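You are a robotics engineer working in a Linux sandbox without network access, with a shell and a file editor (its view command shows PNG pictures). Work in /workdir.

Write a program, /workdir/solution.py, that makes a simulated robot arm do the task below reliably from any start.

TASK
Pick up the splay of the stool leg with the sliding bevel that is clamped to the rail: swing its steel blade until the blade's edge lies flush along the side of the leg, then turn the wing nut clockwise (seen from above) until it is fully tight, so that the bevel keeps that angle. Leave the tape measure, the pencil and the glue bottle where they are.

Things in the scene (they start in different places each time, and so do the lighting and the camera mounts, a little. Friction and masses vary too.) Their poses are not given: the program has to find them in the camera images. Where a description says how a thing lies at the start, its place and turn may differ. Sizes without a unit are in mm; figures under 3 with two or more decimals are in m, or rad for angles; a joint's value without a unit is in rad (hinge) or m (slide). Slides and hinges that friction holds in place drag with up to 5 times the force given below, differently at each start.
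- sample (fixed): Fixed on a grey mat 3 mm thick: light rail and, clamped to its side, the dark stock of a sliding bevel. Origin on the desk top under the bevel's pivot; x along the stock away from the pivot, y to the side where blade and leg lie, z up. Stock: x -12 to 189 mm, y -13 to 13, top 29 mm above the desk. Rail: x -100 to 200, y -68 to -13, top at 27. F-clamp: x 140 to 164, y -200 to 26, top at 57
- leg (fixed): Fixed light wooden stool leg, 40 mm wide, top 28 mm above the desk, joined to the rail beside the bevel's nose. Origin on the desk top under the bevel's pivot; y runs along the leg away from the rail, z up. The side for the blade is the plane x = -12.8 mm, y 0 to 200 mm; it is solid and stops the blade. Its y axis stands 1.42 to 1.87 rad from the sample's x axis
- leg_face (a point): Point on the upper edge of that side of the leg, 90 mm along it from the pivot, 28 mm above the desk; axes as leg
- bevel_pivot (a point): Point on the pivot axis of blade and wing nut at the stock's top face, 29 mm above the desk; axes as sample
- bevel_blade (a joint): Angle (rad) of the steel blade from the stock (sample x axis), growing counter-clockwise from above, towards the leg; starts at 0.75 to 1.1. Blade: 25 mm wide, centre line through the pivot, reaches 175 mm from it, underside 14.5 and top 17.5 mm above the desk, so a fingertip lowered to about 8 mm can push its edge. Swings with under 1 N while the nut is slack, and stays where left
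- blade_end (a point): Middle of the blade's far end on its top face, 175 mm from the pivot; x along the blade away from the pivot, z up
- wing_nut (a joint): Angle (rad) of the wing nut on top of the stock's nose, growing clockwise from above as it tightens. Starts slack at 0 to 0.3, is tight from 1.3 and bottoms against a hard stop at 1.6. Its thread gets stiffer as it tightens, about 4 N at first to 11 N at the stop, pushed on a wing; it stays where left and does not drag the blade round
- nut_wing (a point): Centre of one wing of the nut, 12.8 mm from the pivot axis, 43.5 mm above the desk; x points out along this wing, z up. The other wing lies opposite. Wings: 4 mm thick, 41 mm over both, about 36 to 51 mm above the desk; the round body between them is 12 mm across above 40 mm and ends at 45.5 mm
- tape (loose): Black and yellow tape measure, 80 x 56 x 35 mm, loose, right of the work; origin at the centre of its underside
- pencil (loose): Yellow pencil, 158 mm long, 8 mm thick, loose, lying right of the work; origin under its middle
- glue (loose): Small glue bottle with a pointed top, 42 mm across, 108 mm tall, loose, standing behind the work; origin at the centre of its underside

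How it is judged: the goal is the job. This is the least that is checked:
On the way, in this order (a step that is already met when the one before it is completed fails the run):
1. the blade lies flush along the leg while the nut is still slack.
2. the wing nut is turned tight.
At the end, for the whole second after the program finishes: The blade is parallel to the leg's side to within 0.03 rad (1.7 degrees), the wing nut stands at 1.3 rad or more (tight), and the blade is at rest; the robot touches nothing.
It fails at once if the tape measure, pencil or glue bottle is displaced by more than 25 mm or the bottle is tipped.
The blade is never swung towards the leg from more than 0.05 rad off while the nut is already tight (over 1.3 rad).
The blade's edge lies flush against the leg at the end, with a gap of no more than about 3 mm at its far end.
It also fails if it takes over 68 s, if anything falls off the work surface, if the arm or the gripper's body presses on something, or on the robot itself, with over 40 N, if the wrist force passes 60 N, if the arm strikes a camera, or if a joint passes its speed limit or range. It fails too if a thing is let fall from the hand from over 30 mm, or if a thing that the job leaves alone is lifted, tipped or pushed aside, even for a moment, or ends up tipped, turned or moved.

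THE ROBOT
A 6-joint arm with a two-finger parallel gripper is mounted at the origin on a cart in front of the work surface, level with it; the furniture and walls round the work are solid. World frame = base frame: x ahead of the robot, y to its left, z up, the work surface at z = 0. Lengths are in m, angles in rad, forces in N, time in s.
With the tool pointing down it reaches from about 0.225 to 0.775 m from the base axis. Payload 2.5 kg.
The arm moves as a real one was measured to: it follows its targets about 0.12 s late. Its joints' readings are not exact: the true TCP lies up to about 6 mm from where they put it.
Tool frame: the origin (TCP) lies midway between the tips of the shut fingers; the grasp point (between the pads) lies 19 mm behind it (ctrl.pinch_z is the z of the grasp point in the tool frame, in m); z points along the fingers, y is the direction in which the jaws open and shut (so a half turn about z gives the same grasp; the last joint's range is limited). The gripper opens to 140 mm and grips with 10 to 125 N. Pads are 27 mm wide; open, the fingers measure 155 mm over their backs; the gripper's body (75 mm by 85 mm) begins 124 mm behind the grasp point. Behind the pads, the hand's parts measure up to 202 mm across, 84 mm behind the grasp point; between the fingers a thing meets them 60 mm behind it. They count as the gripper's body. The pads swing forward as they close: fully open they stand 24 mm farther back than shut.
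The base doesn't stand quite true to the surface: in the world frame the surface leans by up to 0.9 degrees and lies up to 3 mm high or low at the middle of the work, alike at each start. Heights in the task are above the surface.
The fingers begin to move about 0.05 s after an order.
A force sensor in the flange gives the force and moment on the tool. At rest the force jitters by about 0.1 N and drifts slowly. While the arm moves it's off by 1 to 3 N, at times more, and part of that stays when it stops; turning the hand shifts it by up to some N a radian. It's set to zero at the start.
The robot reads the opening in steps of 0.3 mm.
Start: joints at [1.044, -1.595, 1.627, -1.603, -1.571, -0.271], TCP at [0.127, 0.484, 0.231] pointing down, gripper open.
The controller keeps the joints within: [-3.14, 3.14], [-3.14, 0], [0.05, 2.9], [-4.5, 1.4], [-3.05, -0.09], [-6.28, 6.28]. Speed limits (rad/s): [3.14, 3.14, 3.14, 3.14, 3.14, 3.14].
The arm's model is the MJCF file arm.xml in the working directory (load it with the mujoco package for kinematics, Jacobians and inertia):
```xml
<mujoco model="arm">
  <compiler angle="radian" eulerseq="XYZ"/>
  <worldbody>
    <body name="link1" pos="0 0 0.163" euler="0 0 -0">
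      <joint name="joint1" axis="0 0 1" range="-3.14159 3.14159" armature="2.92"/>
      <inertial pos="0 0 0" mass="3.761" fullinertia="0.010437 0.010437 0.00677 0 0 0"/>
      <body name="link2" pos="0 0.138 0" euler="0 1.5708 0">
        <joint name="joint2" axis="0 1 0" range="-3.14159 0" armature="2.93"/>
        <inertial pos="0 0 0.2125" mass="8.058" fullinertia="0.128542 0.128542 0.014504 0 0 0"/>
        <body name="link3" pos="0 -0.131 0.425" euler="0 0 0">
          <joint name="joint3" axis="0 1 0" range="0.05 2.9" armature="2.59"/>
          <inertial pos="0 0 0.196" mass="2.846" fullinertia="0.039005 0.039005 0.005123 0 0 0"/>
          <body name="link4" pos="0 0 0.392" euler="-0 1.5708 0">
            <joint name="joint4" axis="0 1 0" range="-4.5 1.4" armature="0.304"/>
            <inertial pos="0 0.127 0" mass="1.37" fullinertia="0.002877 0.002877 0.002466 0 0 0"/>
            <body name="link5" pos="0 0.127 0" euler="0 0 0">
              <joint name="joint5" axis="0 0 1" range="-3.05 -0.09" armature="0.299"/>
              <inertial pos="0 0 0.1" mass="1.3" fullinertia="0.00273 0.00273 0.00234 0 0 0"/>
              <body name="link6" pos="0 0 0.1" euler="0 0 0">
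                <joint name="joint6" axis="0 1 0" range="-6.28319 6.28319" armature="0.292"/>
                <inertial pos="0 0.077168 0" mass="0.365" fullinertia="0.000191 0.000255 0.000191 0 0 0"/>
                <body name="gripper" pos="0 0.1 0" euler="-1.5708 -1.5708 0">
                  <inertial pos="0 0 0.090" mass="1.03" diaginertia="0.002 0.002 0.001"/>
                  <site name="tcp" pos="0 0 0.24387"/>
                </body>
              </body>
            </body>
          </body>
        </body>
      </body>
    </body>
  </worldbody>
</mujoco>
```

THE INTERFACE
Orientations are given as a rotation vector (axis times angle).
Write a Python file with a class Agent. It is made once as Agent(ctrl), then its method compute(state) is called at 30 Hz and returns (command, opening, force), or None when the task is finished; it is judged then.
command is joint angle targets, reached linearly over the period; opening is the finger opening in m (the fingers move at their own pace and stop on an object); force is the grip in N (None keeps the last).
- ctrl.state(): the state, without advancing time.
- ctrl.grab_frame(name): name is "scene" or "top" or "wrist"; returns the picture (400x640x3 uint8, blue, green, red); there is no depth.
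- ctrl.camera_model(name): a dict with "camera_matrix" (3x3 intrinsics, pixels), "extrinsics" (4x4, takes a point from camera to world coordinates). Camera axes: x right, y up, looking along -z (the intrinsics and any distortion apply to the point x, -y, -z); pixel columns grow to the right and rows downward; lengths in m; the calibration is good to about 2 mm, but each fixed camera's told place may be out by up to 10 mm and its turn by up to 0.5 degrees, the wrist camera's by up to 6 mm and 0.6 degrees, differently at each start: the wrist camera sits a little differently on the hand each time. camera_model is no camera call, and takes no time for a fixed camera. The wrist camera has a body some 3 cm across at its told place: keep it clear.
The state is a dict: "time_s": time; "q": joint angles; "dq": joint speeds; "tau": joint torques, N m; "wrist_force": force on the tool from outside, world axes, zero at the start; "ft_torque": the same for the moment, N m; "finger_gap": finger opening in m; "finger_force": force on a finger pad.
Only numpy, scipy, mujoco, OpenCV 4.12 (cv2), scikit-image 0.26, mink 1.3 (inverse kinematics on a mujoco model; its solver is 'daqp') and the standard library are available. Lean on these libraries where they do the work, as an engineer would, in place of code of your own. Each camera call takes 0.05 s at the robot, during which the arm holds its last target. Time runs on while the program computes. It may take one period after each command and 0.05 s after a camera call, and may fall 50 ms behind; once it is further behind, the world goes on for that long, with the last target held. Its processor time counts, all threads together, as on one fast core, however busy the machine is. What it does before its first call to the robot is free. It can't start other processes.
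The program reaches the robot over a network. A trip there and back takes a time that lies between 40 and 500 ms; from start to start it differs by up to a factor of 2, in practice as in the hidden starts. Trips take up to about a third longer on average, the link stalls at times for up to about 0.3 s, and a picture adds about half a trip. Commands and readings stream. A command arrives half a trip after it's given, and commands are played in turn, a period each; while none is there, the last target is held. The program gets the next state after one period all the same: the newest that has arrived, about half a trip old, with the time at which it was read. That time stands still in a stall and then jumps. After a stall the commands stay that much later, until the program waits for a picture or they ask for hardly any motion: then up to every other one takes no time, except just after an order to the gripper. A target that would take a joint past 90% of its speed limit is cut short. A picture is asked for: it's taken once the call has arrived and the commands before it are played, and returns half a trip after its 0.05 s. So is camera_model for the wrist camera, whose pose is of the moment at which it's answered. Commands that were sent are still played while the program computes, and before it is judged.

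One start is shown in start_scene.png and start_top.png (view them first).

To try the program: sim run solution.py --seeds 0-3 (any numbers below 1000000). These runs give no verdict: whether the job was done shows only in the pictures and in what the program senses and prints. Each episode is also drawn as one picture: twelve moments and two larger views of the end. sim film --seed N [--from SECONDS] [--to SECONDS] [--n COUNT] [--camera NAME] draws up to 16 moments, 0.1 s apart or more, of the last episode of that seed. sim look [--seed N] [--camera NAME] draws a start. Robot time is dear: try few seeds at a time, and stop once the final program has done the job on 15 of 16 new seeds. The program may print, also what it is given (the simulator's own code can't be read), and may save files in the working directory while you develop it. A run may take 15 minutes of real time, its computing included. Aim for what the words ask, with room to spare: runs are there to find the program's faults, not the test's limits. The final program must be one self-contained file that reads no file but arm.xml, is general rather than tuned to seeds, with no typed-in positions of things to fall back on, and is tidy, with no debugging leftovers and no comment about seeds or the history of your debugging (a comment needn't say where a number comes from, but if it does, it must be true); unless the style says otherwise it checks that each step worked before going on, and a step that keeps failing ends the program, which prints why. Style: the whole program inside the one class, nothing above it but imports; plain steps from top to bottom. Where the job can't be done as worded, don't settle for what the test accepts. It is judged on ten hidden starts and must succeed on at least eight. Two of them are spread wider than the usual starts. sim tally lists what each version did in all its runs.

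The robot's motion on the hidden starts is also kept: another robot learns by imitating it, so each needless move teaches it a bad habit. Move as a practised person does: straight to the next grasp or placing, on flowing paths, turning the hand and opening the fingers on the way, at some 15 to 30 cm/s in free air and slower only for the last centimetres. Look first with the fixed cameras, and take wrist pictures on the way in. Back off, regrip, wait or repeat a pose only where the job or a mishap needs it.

View /workdir/start_scene.png

View /workdir/start_top.png

```bash
cd /workdir; ls -la; sim --help; sim run --help; sim look --help; sim film --help; nproc; python -V
```

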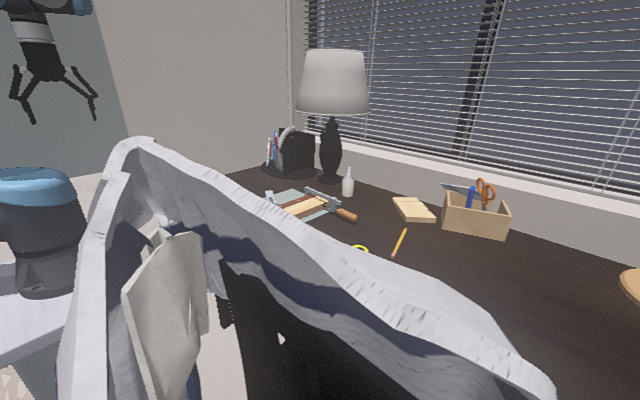

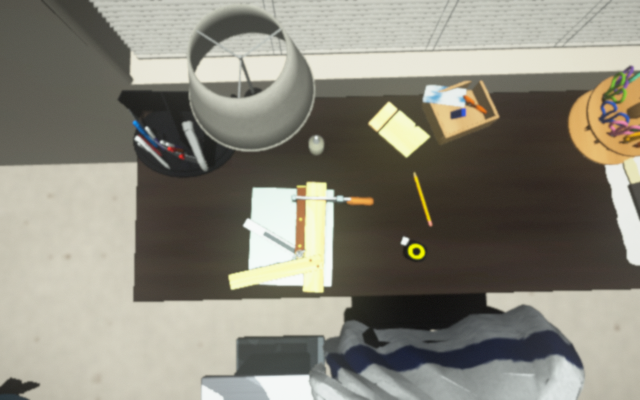

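```text
total 744
drwxr-xr-x  3 agent agent   4096 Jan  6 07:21 .
drwxr-xr-x 23 root  root    4096 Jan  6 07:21 ..
-rw-r--r--  1 agent agent   1910 Jan  1  1970 arm.xml
drwxr-xr-x  2 agent agent   4096 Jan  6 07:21 pics
-rw-r--r--  1 agent agent 435015 Jan  1  1970 start_scene.png
-rw-r--r--  1 agent agent 304499 Jan  1  1970 start_top.png
usage: sim [-h] {run,look,film,tally} ...

positional arguments:
  {run,look,film,tally}

options:
  -h, --help            show this help message and exit
usage: sim run [-h] [--seeds SEEDS] [--film] program

positional arguments:
  program

options:
  -h, --help     show this help message and exit
  --seeds SEEDS
  --film
usage: sim look [-h] [--seed SEED] [--camera CAMERA]

options:
  -h, --help       show this help message and exit
  --seed SEED
  --camera CAMERA
usage: sim film [-h] [--seed SEED] [--from START] [--to STOP] [--n N]
                [--camera CAMERA]

options:
  -h, --help       show this help message and exit
  --seed SEED
  --from START
  --to STOP
  --n N
  --camera CAMERA
4
Python 3.13.15
```

```bash
cd /workdir; for s in 1 2 3 4 5 6; do sim look --seed $s --camera top; done; sim look --seed 1 --camera wrist; sim look --seed 1; ls -la pics .; cat arm.xml | head -5
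```

```text
picture: /workdir/pics/look_1.png
picture: /workdir/pics/look_2.png
picture: /workdir/pics/look_3.png
picture: /workdir/pics/look_4.png
picture: /workdir/pics/look_5.png
picture: /workdir/pics/look_6.png
picture: /workdir/pics/look_7.png
picture: /workdir/pics/look_8.png
.:
total 744
drwxr-xr-x  3 agent agent   4096 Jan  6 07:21 .
drwxr-xr-x 23 root  root    4096 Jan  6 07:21 ..
-rw-r--r--  1 agent agent   1910 Jan  1  1970 arm.xml
drwxr-xr-x  2 agent agent   4096 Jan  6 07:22 pics
-rw-r--r--  1 agent agent 435015 Jan  1  1970 start_scene.png
-rw-r--r--  1 agent agent 304499 Jan  1  1970 start_top.png

pics:
total 2632
drwxr-xr-x 2 agent agent   4096 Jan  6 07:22 .
drwxr-xr-x 3 agent agent   4096 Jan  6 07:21 ..
-rw-r--r-- 1 agent agent 310581 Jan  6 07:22 look_1.png
-rw-r--r-- 1 agent agent 317698 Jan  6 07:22 look_2.png
-rw-r--r-- 1 agent agent 306060 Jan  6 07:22 look_3.png
-rw-r--r-- 1 agent agent 313992 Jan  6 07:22 look_4.png
-rw-r--r-- 1 agent agent 310398 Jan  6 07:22 look_5.png
-rw-r--r-- 1 agent agent 303398 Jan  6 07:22 look_6.png
-rw-r--r-- 1 agent agent 370125 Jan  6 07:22 look_7.png
-rw-r--r-- 1 agent agent 440470 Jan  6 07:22 look_8.png
<mujoco model="arm">
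  <compiler angle="radian" eulerseq="XYZ"/>
  <worldbody>
    <body name="link1" pos="0 0 0.163" euler="0 0 -0">
      <joint name="joint1" axis="0 0 1" range="-3.14159 3.14159" armature="2.92"/>
```

```bash
cd /workdir; cat > m.py <<'E'
import cv2,numpy as np
ims=[cv2.resize(cv2.imread(f'pics/look_{i}.png')[130:330,190:410],None,fx=2.6,fy=2.6,interpolation=cv2.INTER_CUBIC) for i in range(1,7)]
cv2.imwrite('m.png',np.vstack([np.hstack(ims[:3]),np.hstack(ims[3:])]))
E
python m.py
```

View /workdir/m.png

View /workdir/pics/look_7.png

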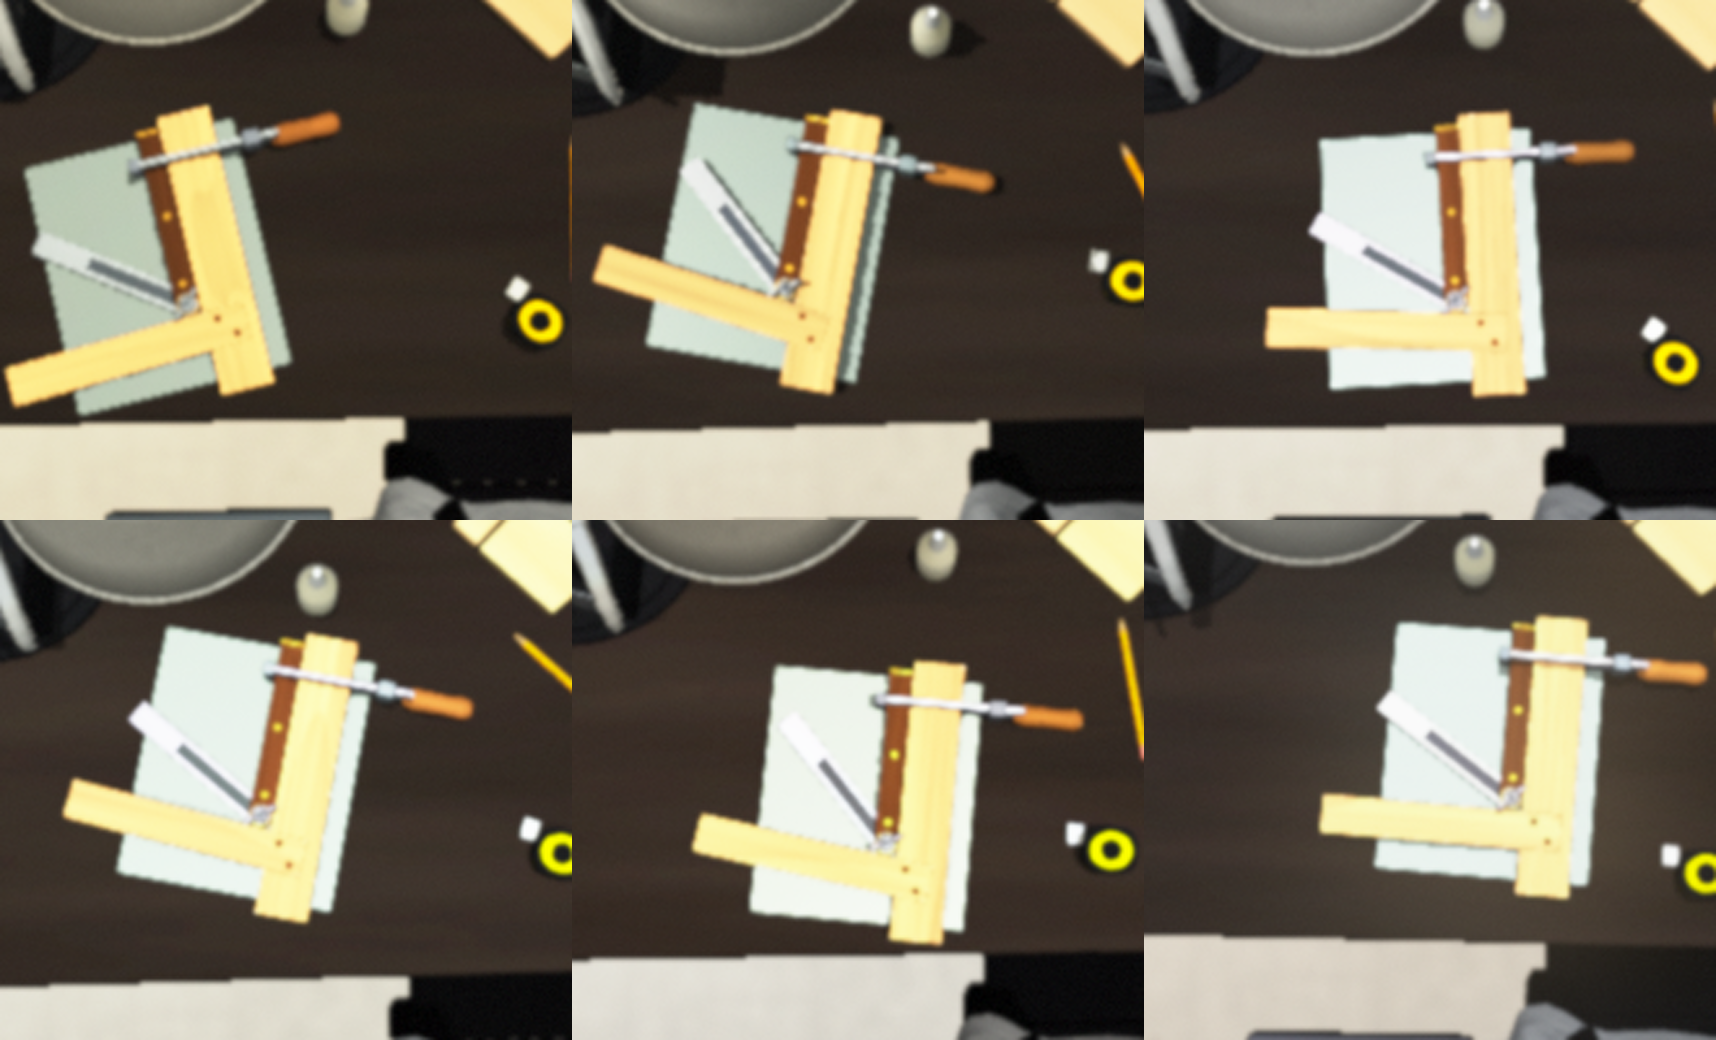

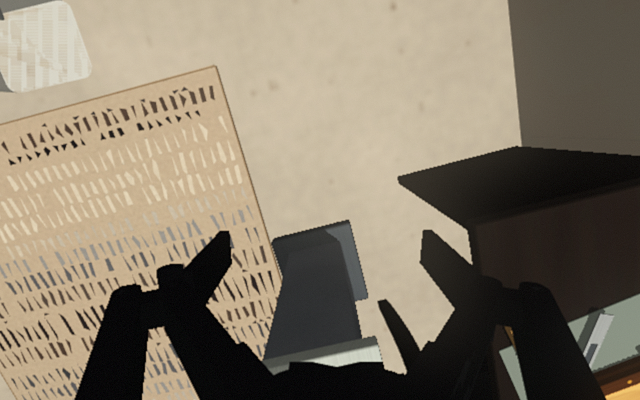

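```bash
cd /workdir; mkdir -p d; cat > probe.py <<'E'
import numpy as np, cv2, pickle, mujoco, time
class Agent:
    def __init__(s, ctrl):
        s.c=ctrl; s.n=0
        np.set_printoptions(precision=4,suppress=True)
        print(dir(ctrl), ctrl.pinch_z)
        st=ctrl.state(); print(st)
        out={'st':st}
        for n in ['top','scene','wrist']:
            m=ctrl.camera_model(n); print(n,m, ctrl.state()['time_s'])
            out[n]=(m,ctrl.grab_frame(n)); print(ctrl.state()['time_s'])
        m=mujoco.MjModel.from_xml_path('arm.xml'); d=mujoco.MjData(m); d.qpos[:]=st['q']; mujoco.mj_forward(m,d)
        T=np.eye(4); T[:3,:3]=d.site_xmat[0].reshape(3,3); T[:3,3]=d.site_xpos[0]
        print(T); print(np.linalg.inv(T)@out['wrist'][0]['extrinsics'])
        pickle.dump(out,open('d/probe_%d.pkl'%int(time.time()*1000),'wb'))
        s.q=st['q']
    def compute(s,st):
        s.n+=1
        print(s.n,st['time_s'],st['finger_gap'],st['finger_force'],st['wrist_force'])
        if s.n>45: return None
        return s.q,0.0,20
E
sim run probe.py --seeds 1; ls d
```

```text
seed 1: ran (3.49 s)
  peaks (forces smoothed over 0.04 s; joint_speed as a share of its limit): {'wrist_N': 0.3, 'joint_speed': 0.0}
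  printed:
    ['Unreachable', '__class__', '__delattr__', '__dict__', '__dir__', '__doc__', '__eq__', '__format__', '__ge__', '__getattribute__', '__getstate__', '__gt__', '__hash__', '__init__', '__init_subclass__', '__le__', '__lt__', '__module__', '__ne__', '__new__', '__reduce__', '__reduce_ex__', '__repr__', '__setattr__', '__sizeof__', '__str__', '__subclasshook__', '__weakref__', 'camera_model', 'grab_frame', 'pinch_z', 'state'] -0.0188
    {'time_s': 0.0, 'q': array([ 1.0437, -1.5945,  1.6272, -1.6035, -1.5708, -0.2713]), 'dq': array([-0.0007,  0.001 , -0.0035,  0.0001,  0.0034,  0.0024]), 'tau': array([  0.1411, -22.5678, -23.7091,  -2.648 ,   0.0222,   0.0056]), 'wrist_force': array([0., 0., 0.]), 'ft_torque': array([0.0074, 0.0049, 0.0028]), 'finger_force': 0.0, 'finger_gap': 0.13992}
    top {'camera_matrix': array([[486.0793,   0.    , 314.5815],
           [  0.    , 486.0793, 200.6129],
           [  0.    ,   0.    ,   1.    ]]), 'extrinsics': array([[-0.0191,  0.9924, -0.1212,  0.4315],
           [-0.9998, -0.0177,  0.0127, -0.1409],
           [ 0.0105,  0.1214,  0.9925,  1.3515],
           [ 0.    ,  0.    ,  0.    ,  1.    ]])} 0.0
    0.125
    scene {'camera_matrix': array([[267.3678,   0.    , 320.0915],
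           [  0.    , 267.3678, 196.5014],
           [  0.    ,   0.    ,   1.    ]]), 'extrinsics': array([[ 0.6849,  0.2706, -0.6766,  0.0525],
           [-0.7286,  0.262 , -0.6328, -0.6976],
           [ 0.0061,  0.9264,  0.3766,  0.3757],
           [ 0.    ,  0.    ,  0.    ,  1.    ]])} 0.125
    0.3083
    wrist {'camera_matrix': array([[289.7316,   0.    , 317.8583],
           [  0.    , 289.7316, 201.0463],
           [  0.    ,   0.    ,   1.    ]]), 'extrinsics': array([[ 0.9674,  0.2454,  0.0626,  0.1371],
           [-0.2532,  0.9377,  0.238 ,  0.5659],
           [-0.0003, -0.2461,  0.9693,  0.4572],
           [ 0.    ,  0.    ,  0.    ,  1.    ]])} 0.4083
    0.5833
    [[ 0.253   0.9675  0.      0.1265]
     [ 0.9675 -0.253  -0.      0.4837]
     [-0.      0.     -1.      0.2312]
     [ 0.      0.      0.      1.    ]]
    [[-0.0002  0.9693  0.2461  0.0821]
     [ 1.      0.0001  0.0004 -0.0105]
     [ 0.0003  0.2461 -0.9693 -0.226 ]
     [ 0.      0.      0.      1.    ]]
    1 0.5833 0.13992 0.0 [-0.0528  0.006  -0.0508]
    2 0.625 0.13992 0.0 [ 0.2115  0.1541 -0.1411]
    3 0.65 0.13992 0.0 [0.0217 0.0597 0.0376]
    4 0.6833 0.13992 0.0 [ 0.2425  0.2598 -0.0745]
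    5 0.7083 0.13992 0.0 [-0.0452  0.021  -0.1082]
    6 0.75 0.13409 0.0 [-0.0013  0.4002 -0.4587]
    7 0.7833 0.125875 0.0 [-0.0267  0.1114 -0.329 ]
    8 0.8167 0.11766 0.0 [-0.1079  0.2374 -0.383 ]
    9 0.85 0.109445 0.0 [-0.0638  0.11   -0.093 ]
    10 0.8917 0.098845 0.0 [ 0.1121 -0.0148 -0.4249]
    11 0.9083 0.09487 0.0 [ 0.0774  0.1714 -0.3988]
    12 0.9417 0.08639 0.0 [ 0.021   0.2609 -0.1595]
    13 0.9667 0.08029499999999999 0.0 [-0.0753  0.2208 -0.1121]
    14 1.0167 0.067575 0.0 [ 0.063   0.1683 -0.0314]
    15 1.0583 0.05724 0.0 [ 0.0778 -0.0908 -0.1118]
    16 1.0917 0.049025 0.0 [-0.0467  0.1641  0.1849]
    17 1.125 0.040545 0.0 [ 0.1198  0.1231 -0.1126]
    18 1.1583 0.03233 0.0 [-0.2516  0.0334  0.0726]
    19 1.1917 0.02385 0.0 [-0.2086 -0.0502 -0.1874]
    20 1.2167 0.017755 0.0 [-0.0781 -0.0856  0.0485]
    21 1.25 0.009275 0.0 [ 0.0378 -0.1656  0.1779]
    22 1.2833 0.0015899999999999998 0.0 [-0.0821  0.0982  0.0565]
    23 1.3167 0.000265 0.0 [-0.0696 -0.0384  0.0939]
    24 1.3583 0.0 0.0 [-0.0975  0.0416 -0.1363]
    25 1.3917 0.0 0.0 [ 0.0676 -0.2753  0.0926]
    26 1.4167 0.0 0.0 [-0.0051  0.1189 -0.0579]
    27 1.4583 0.0 0.0 [0.0541 0.197  0.1314]
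    28 1.4667 0.0 0.0 [0.0727 0.1891 0.1099]
    29 1.5167 0.0 0.0 [-0.2567  0.1417  0.0053]
    30 1.55 0.0 0.0 [ 0.1559 -0.0837  0.1456]
    31 1.5917 0.0 0.0 [-0.161   0.0878  0.2765]
    32 1.6167 0.0 0.0 [0.033  0.2056 0.346 ]
    33 1.65 0.0 0.0 [-0.0365  0.1444  0.1271]
    34 1.6833 0.0 0.0 [-0.0904 -0.0565  0.0709]
    35 1.7167 0.0 0.0 [0.0176 0.0739 0.1968]
    36 1.75 0.0 0.0 [-0.0491  0.0114  0.1689]
    37 1.7833 0.0 0.0 [-0.0062  0.0186 -0.0398]
    38 1.825 0.0 0.0 [-0.1781  0.1067 -0.0632]
    39 1.85 0.0 0.0 [0.0039 0.1201 0.2199]
    40 1.8833 0.0 0.0 [-0.2074  0.0872  0.1364]
    41 1.9167 0.0 0.0 [-0.2251  0.0827 -0.1445]
    42 1.95 0.0 0.0 [0.0217 0.0836 0.0028]
    43 1.975 0.0 0.0 [-0.0215 -0.1484  0.0155]
    44 2.0167 0.0 0.0 [-0.0198  0.1743  0.2363]
    45 2.05 0.0 0.0 [0.0477 0.236  0.2457]
    46 2.0833 0.0 0.0 [0.0486 0.2006 0.1165]
seed 1 drawn, picture: /workdir/pics/film_1_1.png
1 run
probe_1799220176194.pkl
```

View /workdir/pics/film_1_1.png

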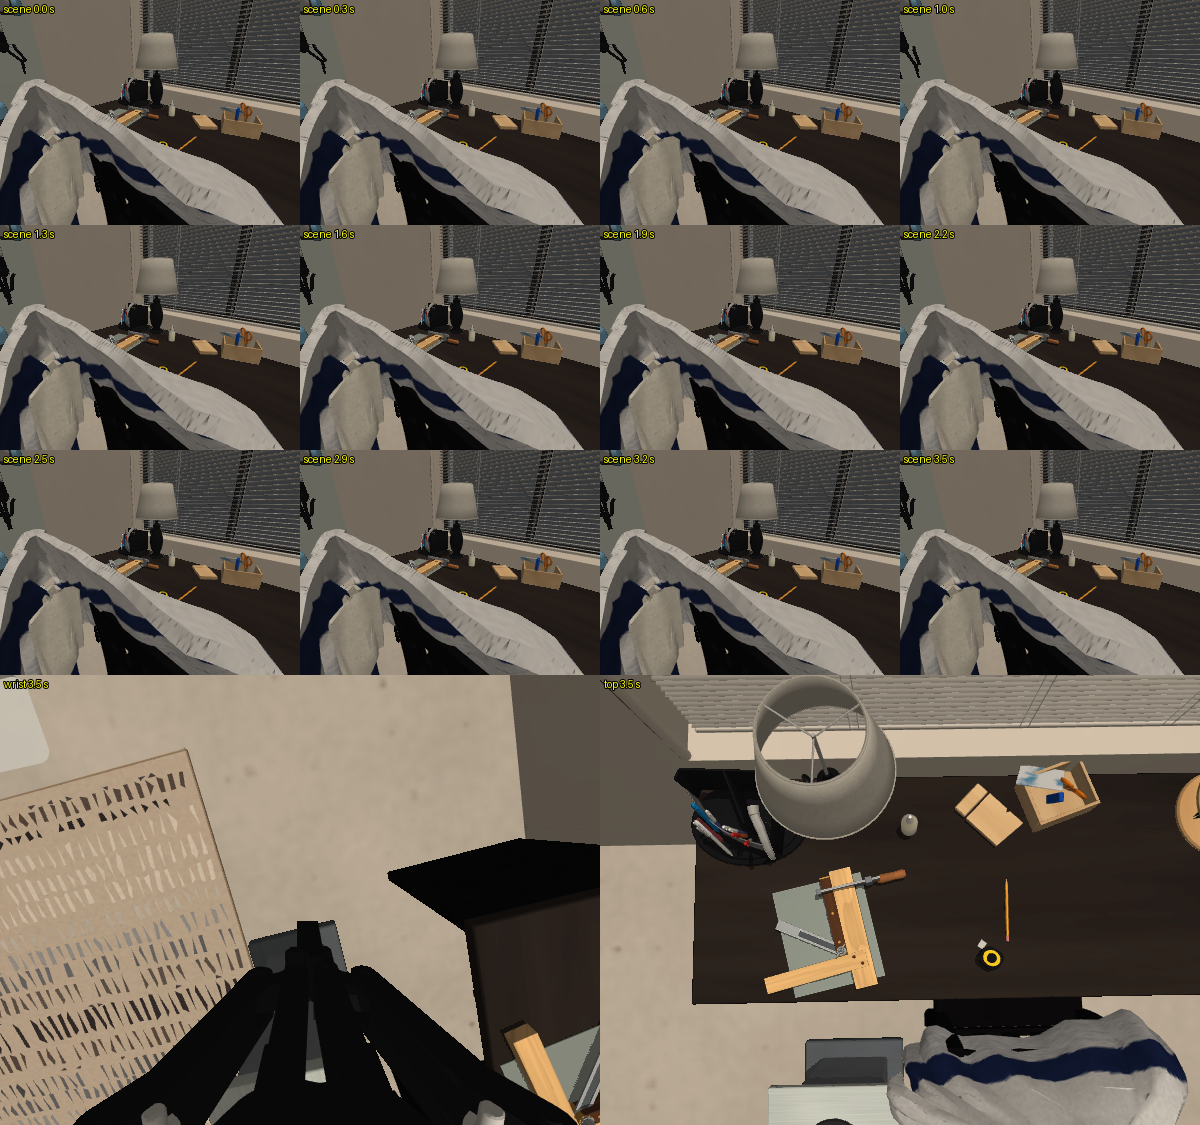

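```bash
cd /workdir; cat > g.py <<'E'
import pickle,glob,numpy as np,cv2
np.set_printoptions(precision=3,suppress=True)
o=pickle.load(open(glob.glob('d/probe*')[0],'rb'))
def ray(m,u,v):
    K=m['camera_matrix'];E=m['extrinsics']
    d=E[:3,:3]@(np.linalg.solve(K,[u,v,1])*[1,-1,-1]);return E[:3,3],d
def at(m,u,v,z):
    p,d=ray(m,u,v);return p+d*(z-p[2])/d[2]
cv2.imwrite('m.png',np.vstack([cv2.resize(o[n][1],None,fx=2,fy=2,interpolation=cv2.INTER_CUBIC) for n in('top','scene')]))
print(at(o['top'][0],261,247,.03))
for z in (.25,.3,.35,.4): print(z,at(o['top'][0],240,148,z),at(o['top'][0],312,85,z), at(o['top'][0],170,85,z))
E
python g.py
```

View /workdir/m.png

```text
[ 0.469 -0.011  0.03 ]
0.25 [0.691 0.015 0.25 ] [ 0.84  -0.154  0.25 ] [0.845 0.179 0.25 ]
0.3 [0.68  0.008 0.3  ] [ 0.821 -0.154  0.3  ] [0.826 0.164 0.3  ]
0.35 [0.668 0.001 0.35 ] [ 0.803 -0.153  0.35 ] [0.807 0.15  0.35 ]
0.4 [ 0.656 -0.006  0.4  ] [ 0.784 -0.152  0.4  ] [0.789 0.135 0.4  ]
```

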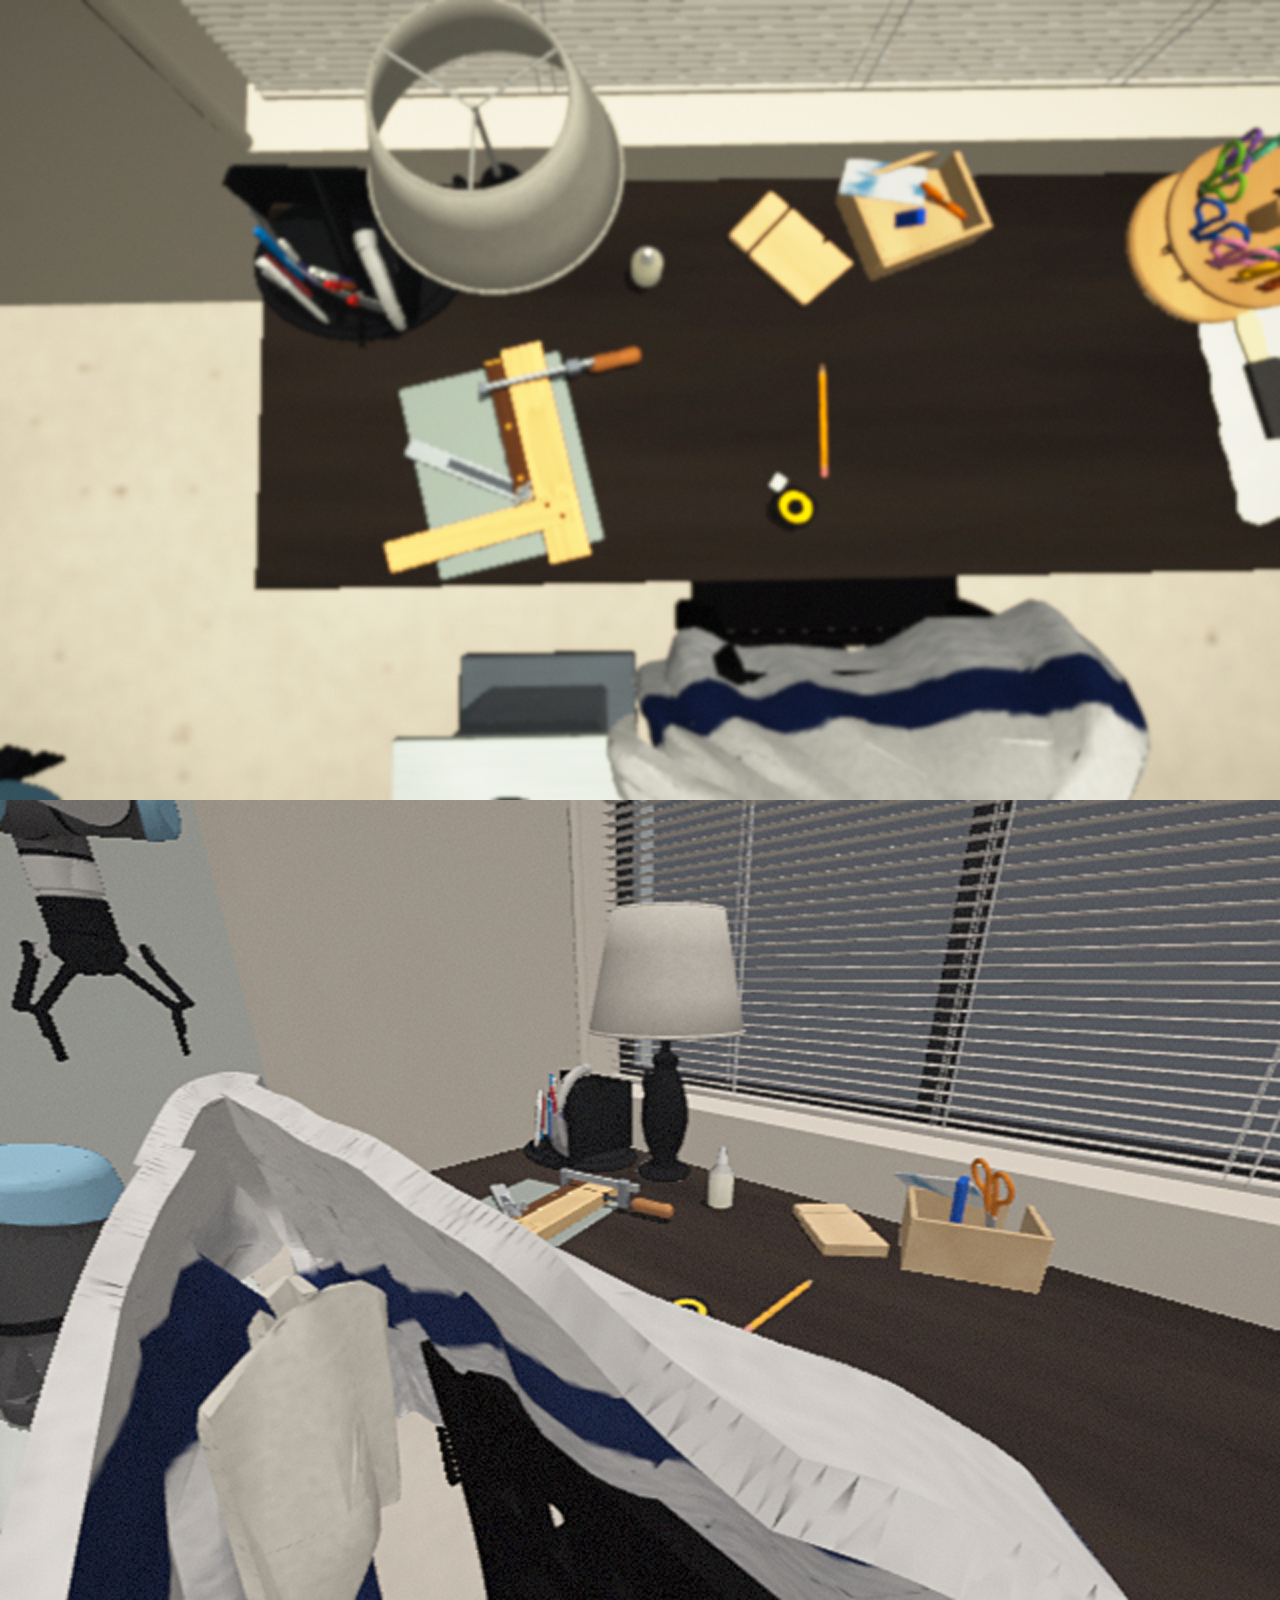

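```bash
cd /workdir; cat > probe2.py <<'E'
import numpy as np, cv2, pickle, mujoco, mink, time
def Rz(a): return np.array([[np.cos(a),-np.sin(a),0],[np.sin(a),np.cos(a),0],[0,0,1]])
def project(P,cam):
    K,E=cam; p=(P-E[:3,3])@E[:3,:3]*[1,-1,-1]
    return (p@K.T)[...,:2]/p[...,2:]
def sample(img,uv):
    return cv2.remap(img,uv[...,0].astype('f4'),uv[...,1].astype('f4'),cv2.INTER_LINEAR)
def coarse(img,cam):
    cell=.005
    X,Y=np.meshgrid(np.arange(0,1,cell),np.arange(-.7,.7,cell),indexing='ij')
    f=cv2.GaussianBlur(img.astype('f4'),(0,0),1)
    wood=np.clip(f[...,1]-f[...,0],0,None)
    plan=sample(wood,project(np.dstack([X,Y,X*0+.028]),cam))
    g=np.arange(-44,45)*cell; u,v=np.meshgrid(g,g,indexing='ij'); best=[]
    for yaw in np.arange(-np.pi,np.pi,.08):
        x,y=u*np.cos(yaw)+v*np.sin(yaw),v*np.cos(yaw)-u*np.sin(yaw)
        for leg in (1.45,1.645,1.84):
            a,b=x*np.cos(leg)+y*np.sin(leg),y*np.cos(leg)-x*np.sin(leg)
            T=((abs(x-.05)<.15)&(abs(y+.0405)<.0275))|((abs(b-.0328)<.02)&(a>-.04)&(a<.2))
            r=cv2.matchTemplate(plan,T.astype('f4'),cv2.TM_CCOEFF)
            _,s,_,(j,i)=cv2.minMaxLoc(r); best.append((s,X[i+44,0],Y[0,j+44],yaw,leg))
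    return max(best)
class Agent:
    def __init__(s, ctrl):
        s.c=ctrl
        np.set_printoptions(precision=4,suppress=True)
        s.m=mujoco.MjModel.from_xml_path('arm.xml'); s.cfg=mink.Configuration(s.m); s.d=mujoco.MjData(s.m)
        s.task=mink.FrameTask('tcp','site',1.,1.)
        s.st=ctrl.state(); s.cfg.update(s.st['q']); s.pose=s.fk(s.st['q']); s.gap=.14; s.out={'pics':[],'log':[]}; s.tag=''
        s.gen=s.run()
    def fk(s,q):
        s.d.qpos[:]=q; mujoco.mj_kinematics(s.m,s.d); R=s.d.site_xmat[0].reshape(3,3)
        return np.r_[s.d.site_xpos[0],np.arctan2(R[1,0],R[0,0])]
    def cmd(s,p):
        s.pose=np.array(p)
        s.task.set_target(mink.SE3.from_rotation_and_translation(mink.SO3.from_matrix(Rz(p[3])@np.diag([1,-1,-1])),s.pose[:3]))
        for _ in range(3): s.cfg.integrate_inplace(mink.solve_ik(s.cfg,[s.task],1.,'daqp',1e-9,limits=[]),1.)
        s.out['log'].append((s.tag,s.pose.copy(),s.fk(s.st['q']),s.st))
        return s.cfg.q.copy(),s.gap,40
    def move(s,p,T):
        a=s.pose.copy()
        for t in np.linspace(0,1,int(T*30)+1)[1:]: yield s.cmd(a+(np.array(p)-a)*(3*t*t-2*t**3))
    def hold(s,n):
        for _ in range(n): yield s.cmd(s.pose)
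    def pic(s,n='wrist'):
        im=s.c.grab_frame(n); st=s.c.state(); m=s.c.camera_model(n); s.out['pics'].append((n,im,m,st)); return im,(m['camera_matrix'],m['extrinsics'])
    def run(s):
        _,x,y,yaw,leg=coarse(*s.pic('top')); print(x,y,yaw,leg); s.out['c']=(x,y,yaw,leg)
        s.pic(); s.gap=0.
        P=np.array([x,y,0])+Rz(yaw+.5)@[.095,0,0]
        yield from s.move([*P[:2],.09,yaw+leg-np.pi],3); yield from s.hold(8); s.pic()
        yield from s.move([*P[:2],.05,yaw+leg-np.pi],.7); yield from s.hold(8); s.pic()
        yield from s.move([*P[:2],.018,yaw+leg-np.pi],.7); yield from s.hold(10)
        s.tag='touch'; f0=s.st['wrist_force'].copy()
        while s.st['wrist_force'][2]-f0[2]<6 and s.pose[2]>-.012: yield s.cmd(s.pose-[0,0,.004/30,0])
        yield from s.hold(12); s.pic(); s.tag=''
        yield from s.move([*P[:2],.08,yaw+leg-np.pi],1); s.gap=.035
        yield from s.move([x,y,.08,yaw+leg-np.pi],1); yield from s.hold(8); s.pic()
        yield from s.move([x,y,.08,yaw+leg-np.pi+1.],1.2); yield from s.hold(8); s.pic()
        pickle.dump(s.out,open('d/p2_%d.pkl'%int(time.time()*1000),'wb'))
    def compute(s,st):
        s.st=st; return next(s.gen,None)
E
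cat > t.py <<'E'
from probe2 import *
import glob
o=pickle.load(open(glob.glob('d/probe*')[0],'rb')); m=o['top'][0]; cam=(m['camera_matrix'],m['extrinsics'])
for f in ['start_top.png']+[f'pics/look_{i}.png' for i in range(1,7)]:
    t=time.time(); print(np.round(coarse(cv2.imread(f),cam),3),time.time()-t)
E
python t.py
```

```text
[ 2.7670586e+04  4.5000000e-01 -1.1000000e-01 -2.2000000e-02
  1.8400000e+00] 0.4289238452911377
[ 6.431066e+04  4.750000e-01 -1.000000e-02  2.180000e-01  1.645000e+00] 0.32393383979797363
[ 5.9846258e+04  4.9000000e-01 -4.0000000e-02 -1.8200000e-01
  1.4500000e+00] 0.29271388053894043
[ 5.1421328e+04  4.7000000e-01 -1.4000000e-01  5.8000000e-02
  1.4500000e+00] 0.40427279472351074
[ 5.0641086e+04  4.7500000e-01 -8.5000000e-02 -1.8200000e-01
  1.4500000e+00] 0.4404280185699463
[ 5.4472898e+04  4.5000000e-01 -1.4000000e-01 -1.0200000e-01
  1.4500000e+00] 0.40522003173828125
[ 4.0937555e+04  4.9000000e-01 -2.0000000e-01 -2.2000000e-02
  1.4500000e+00] 0.39728689193725586
```

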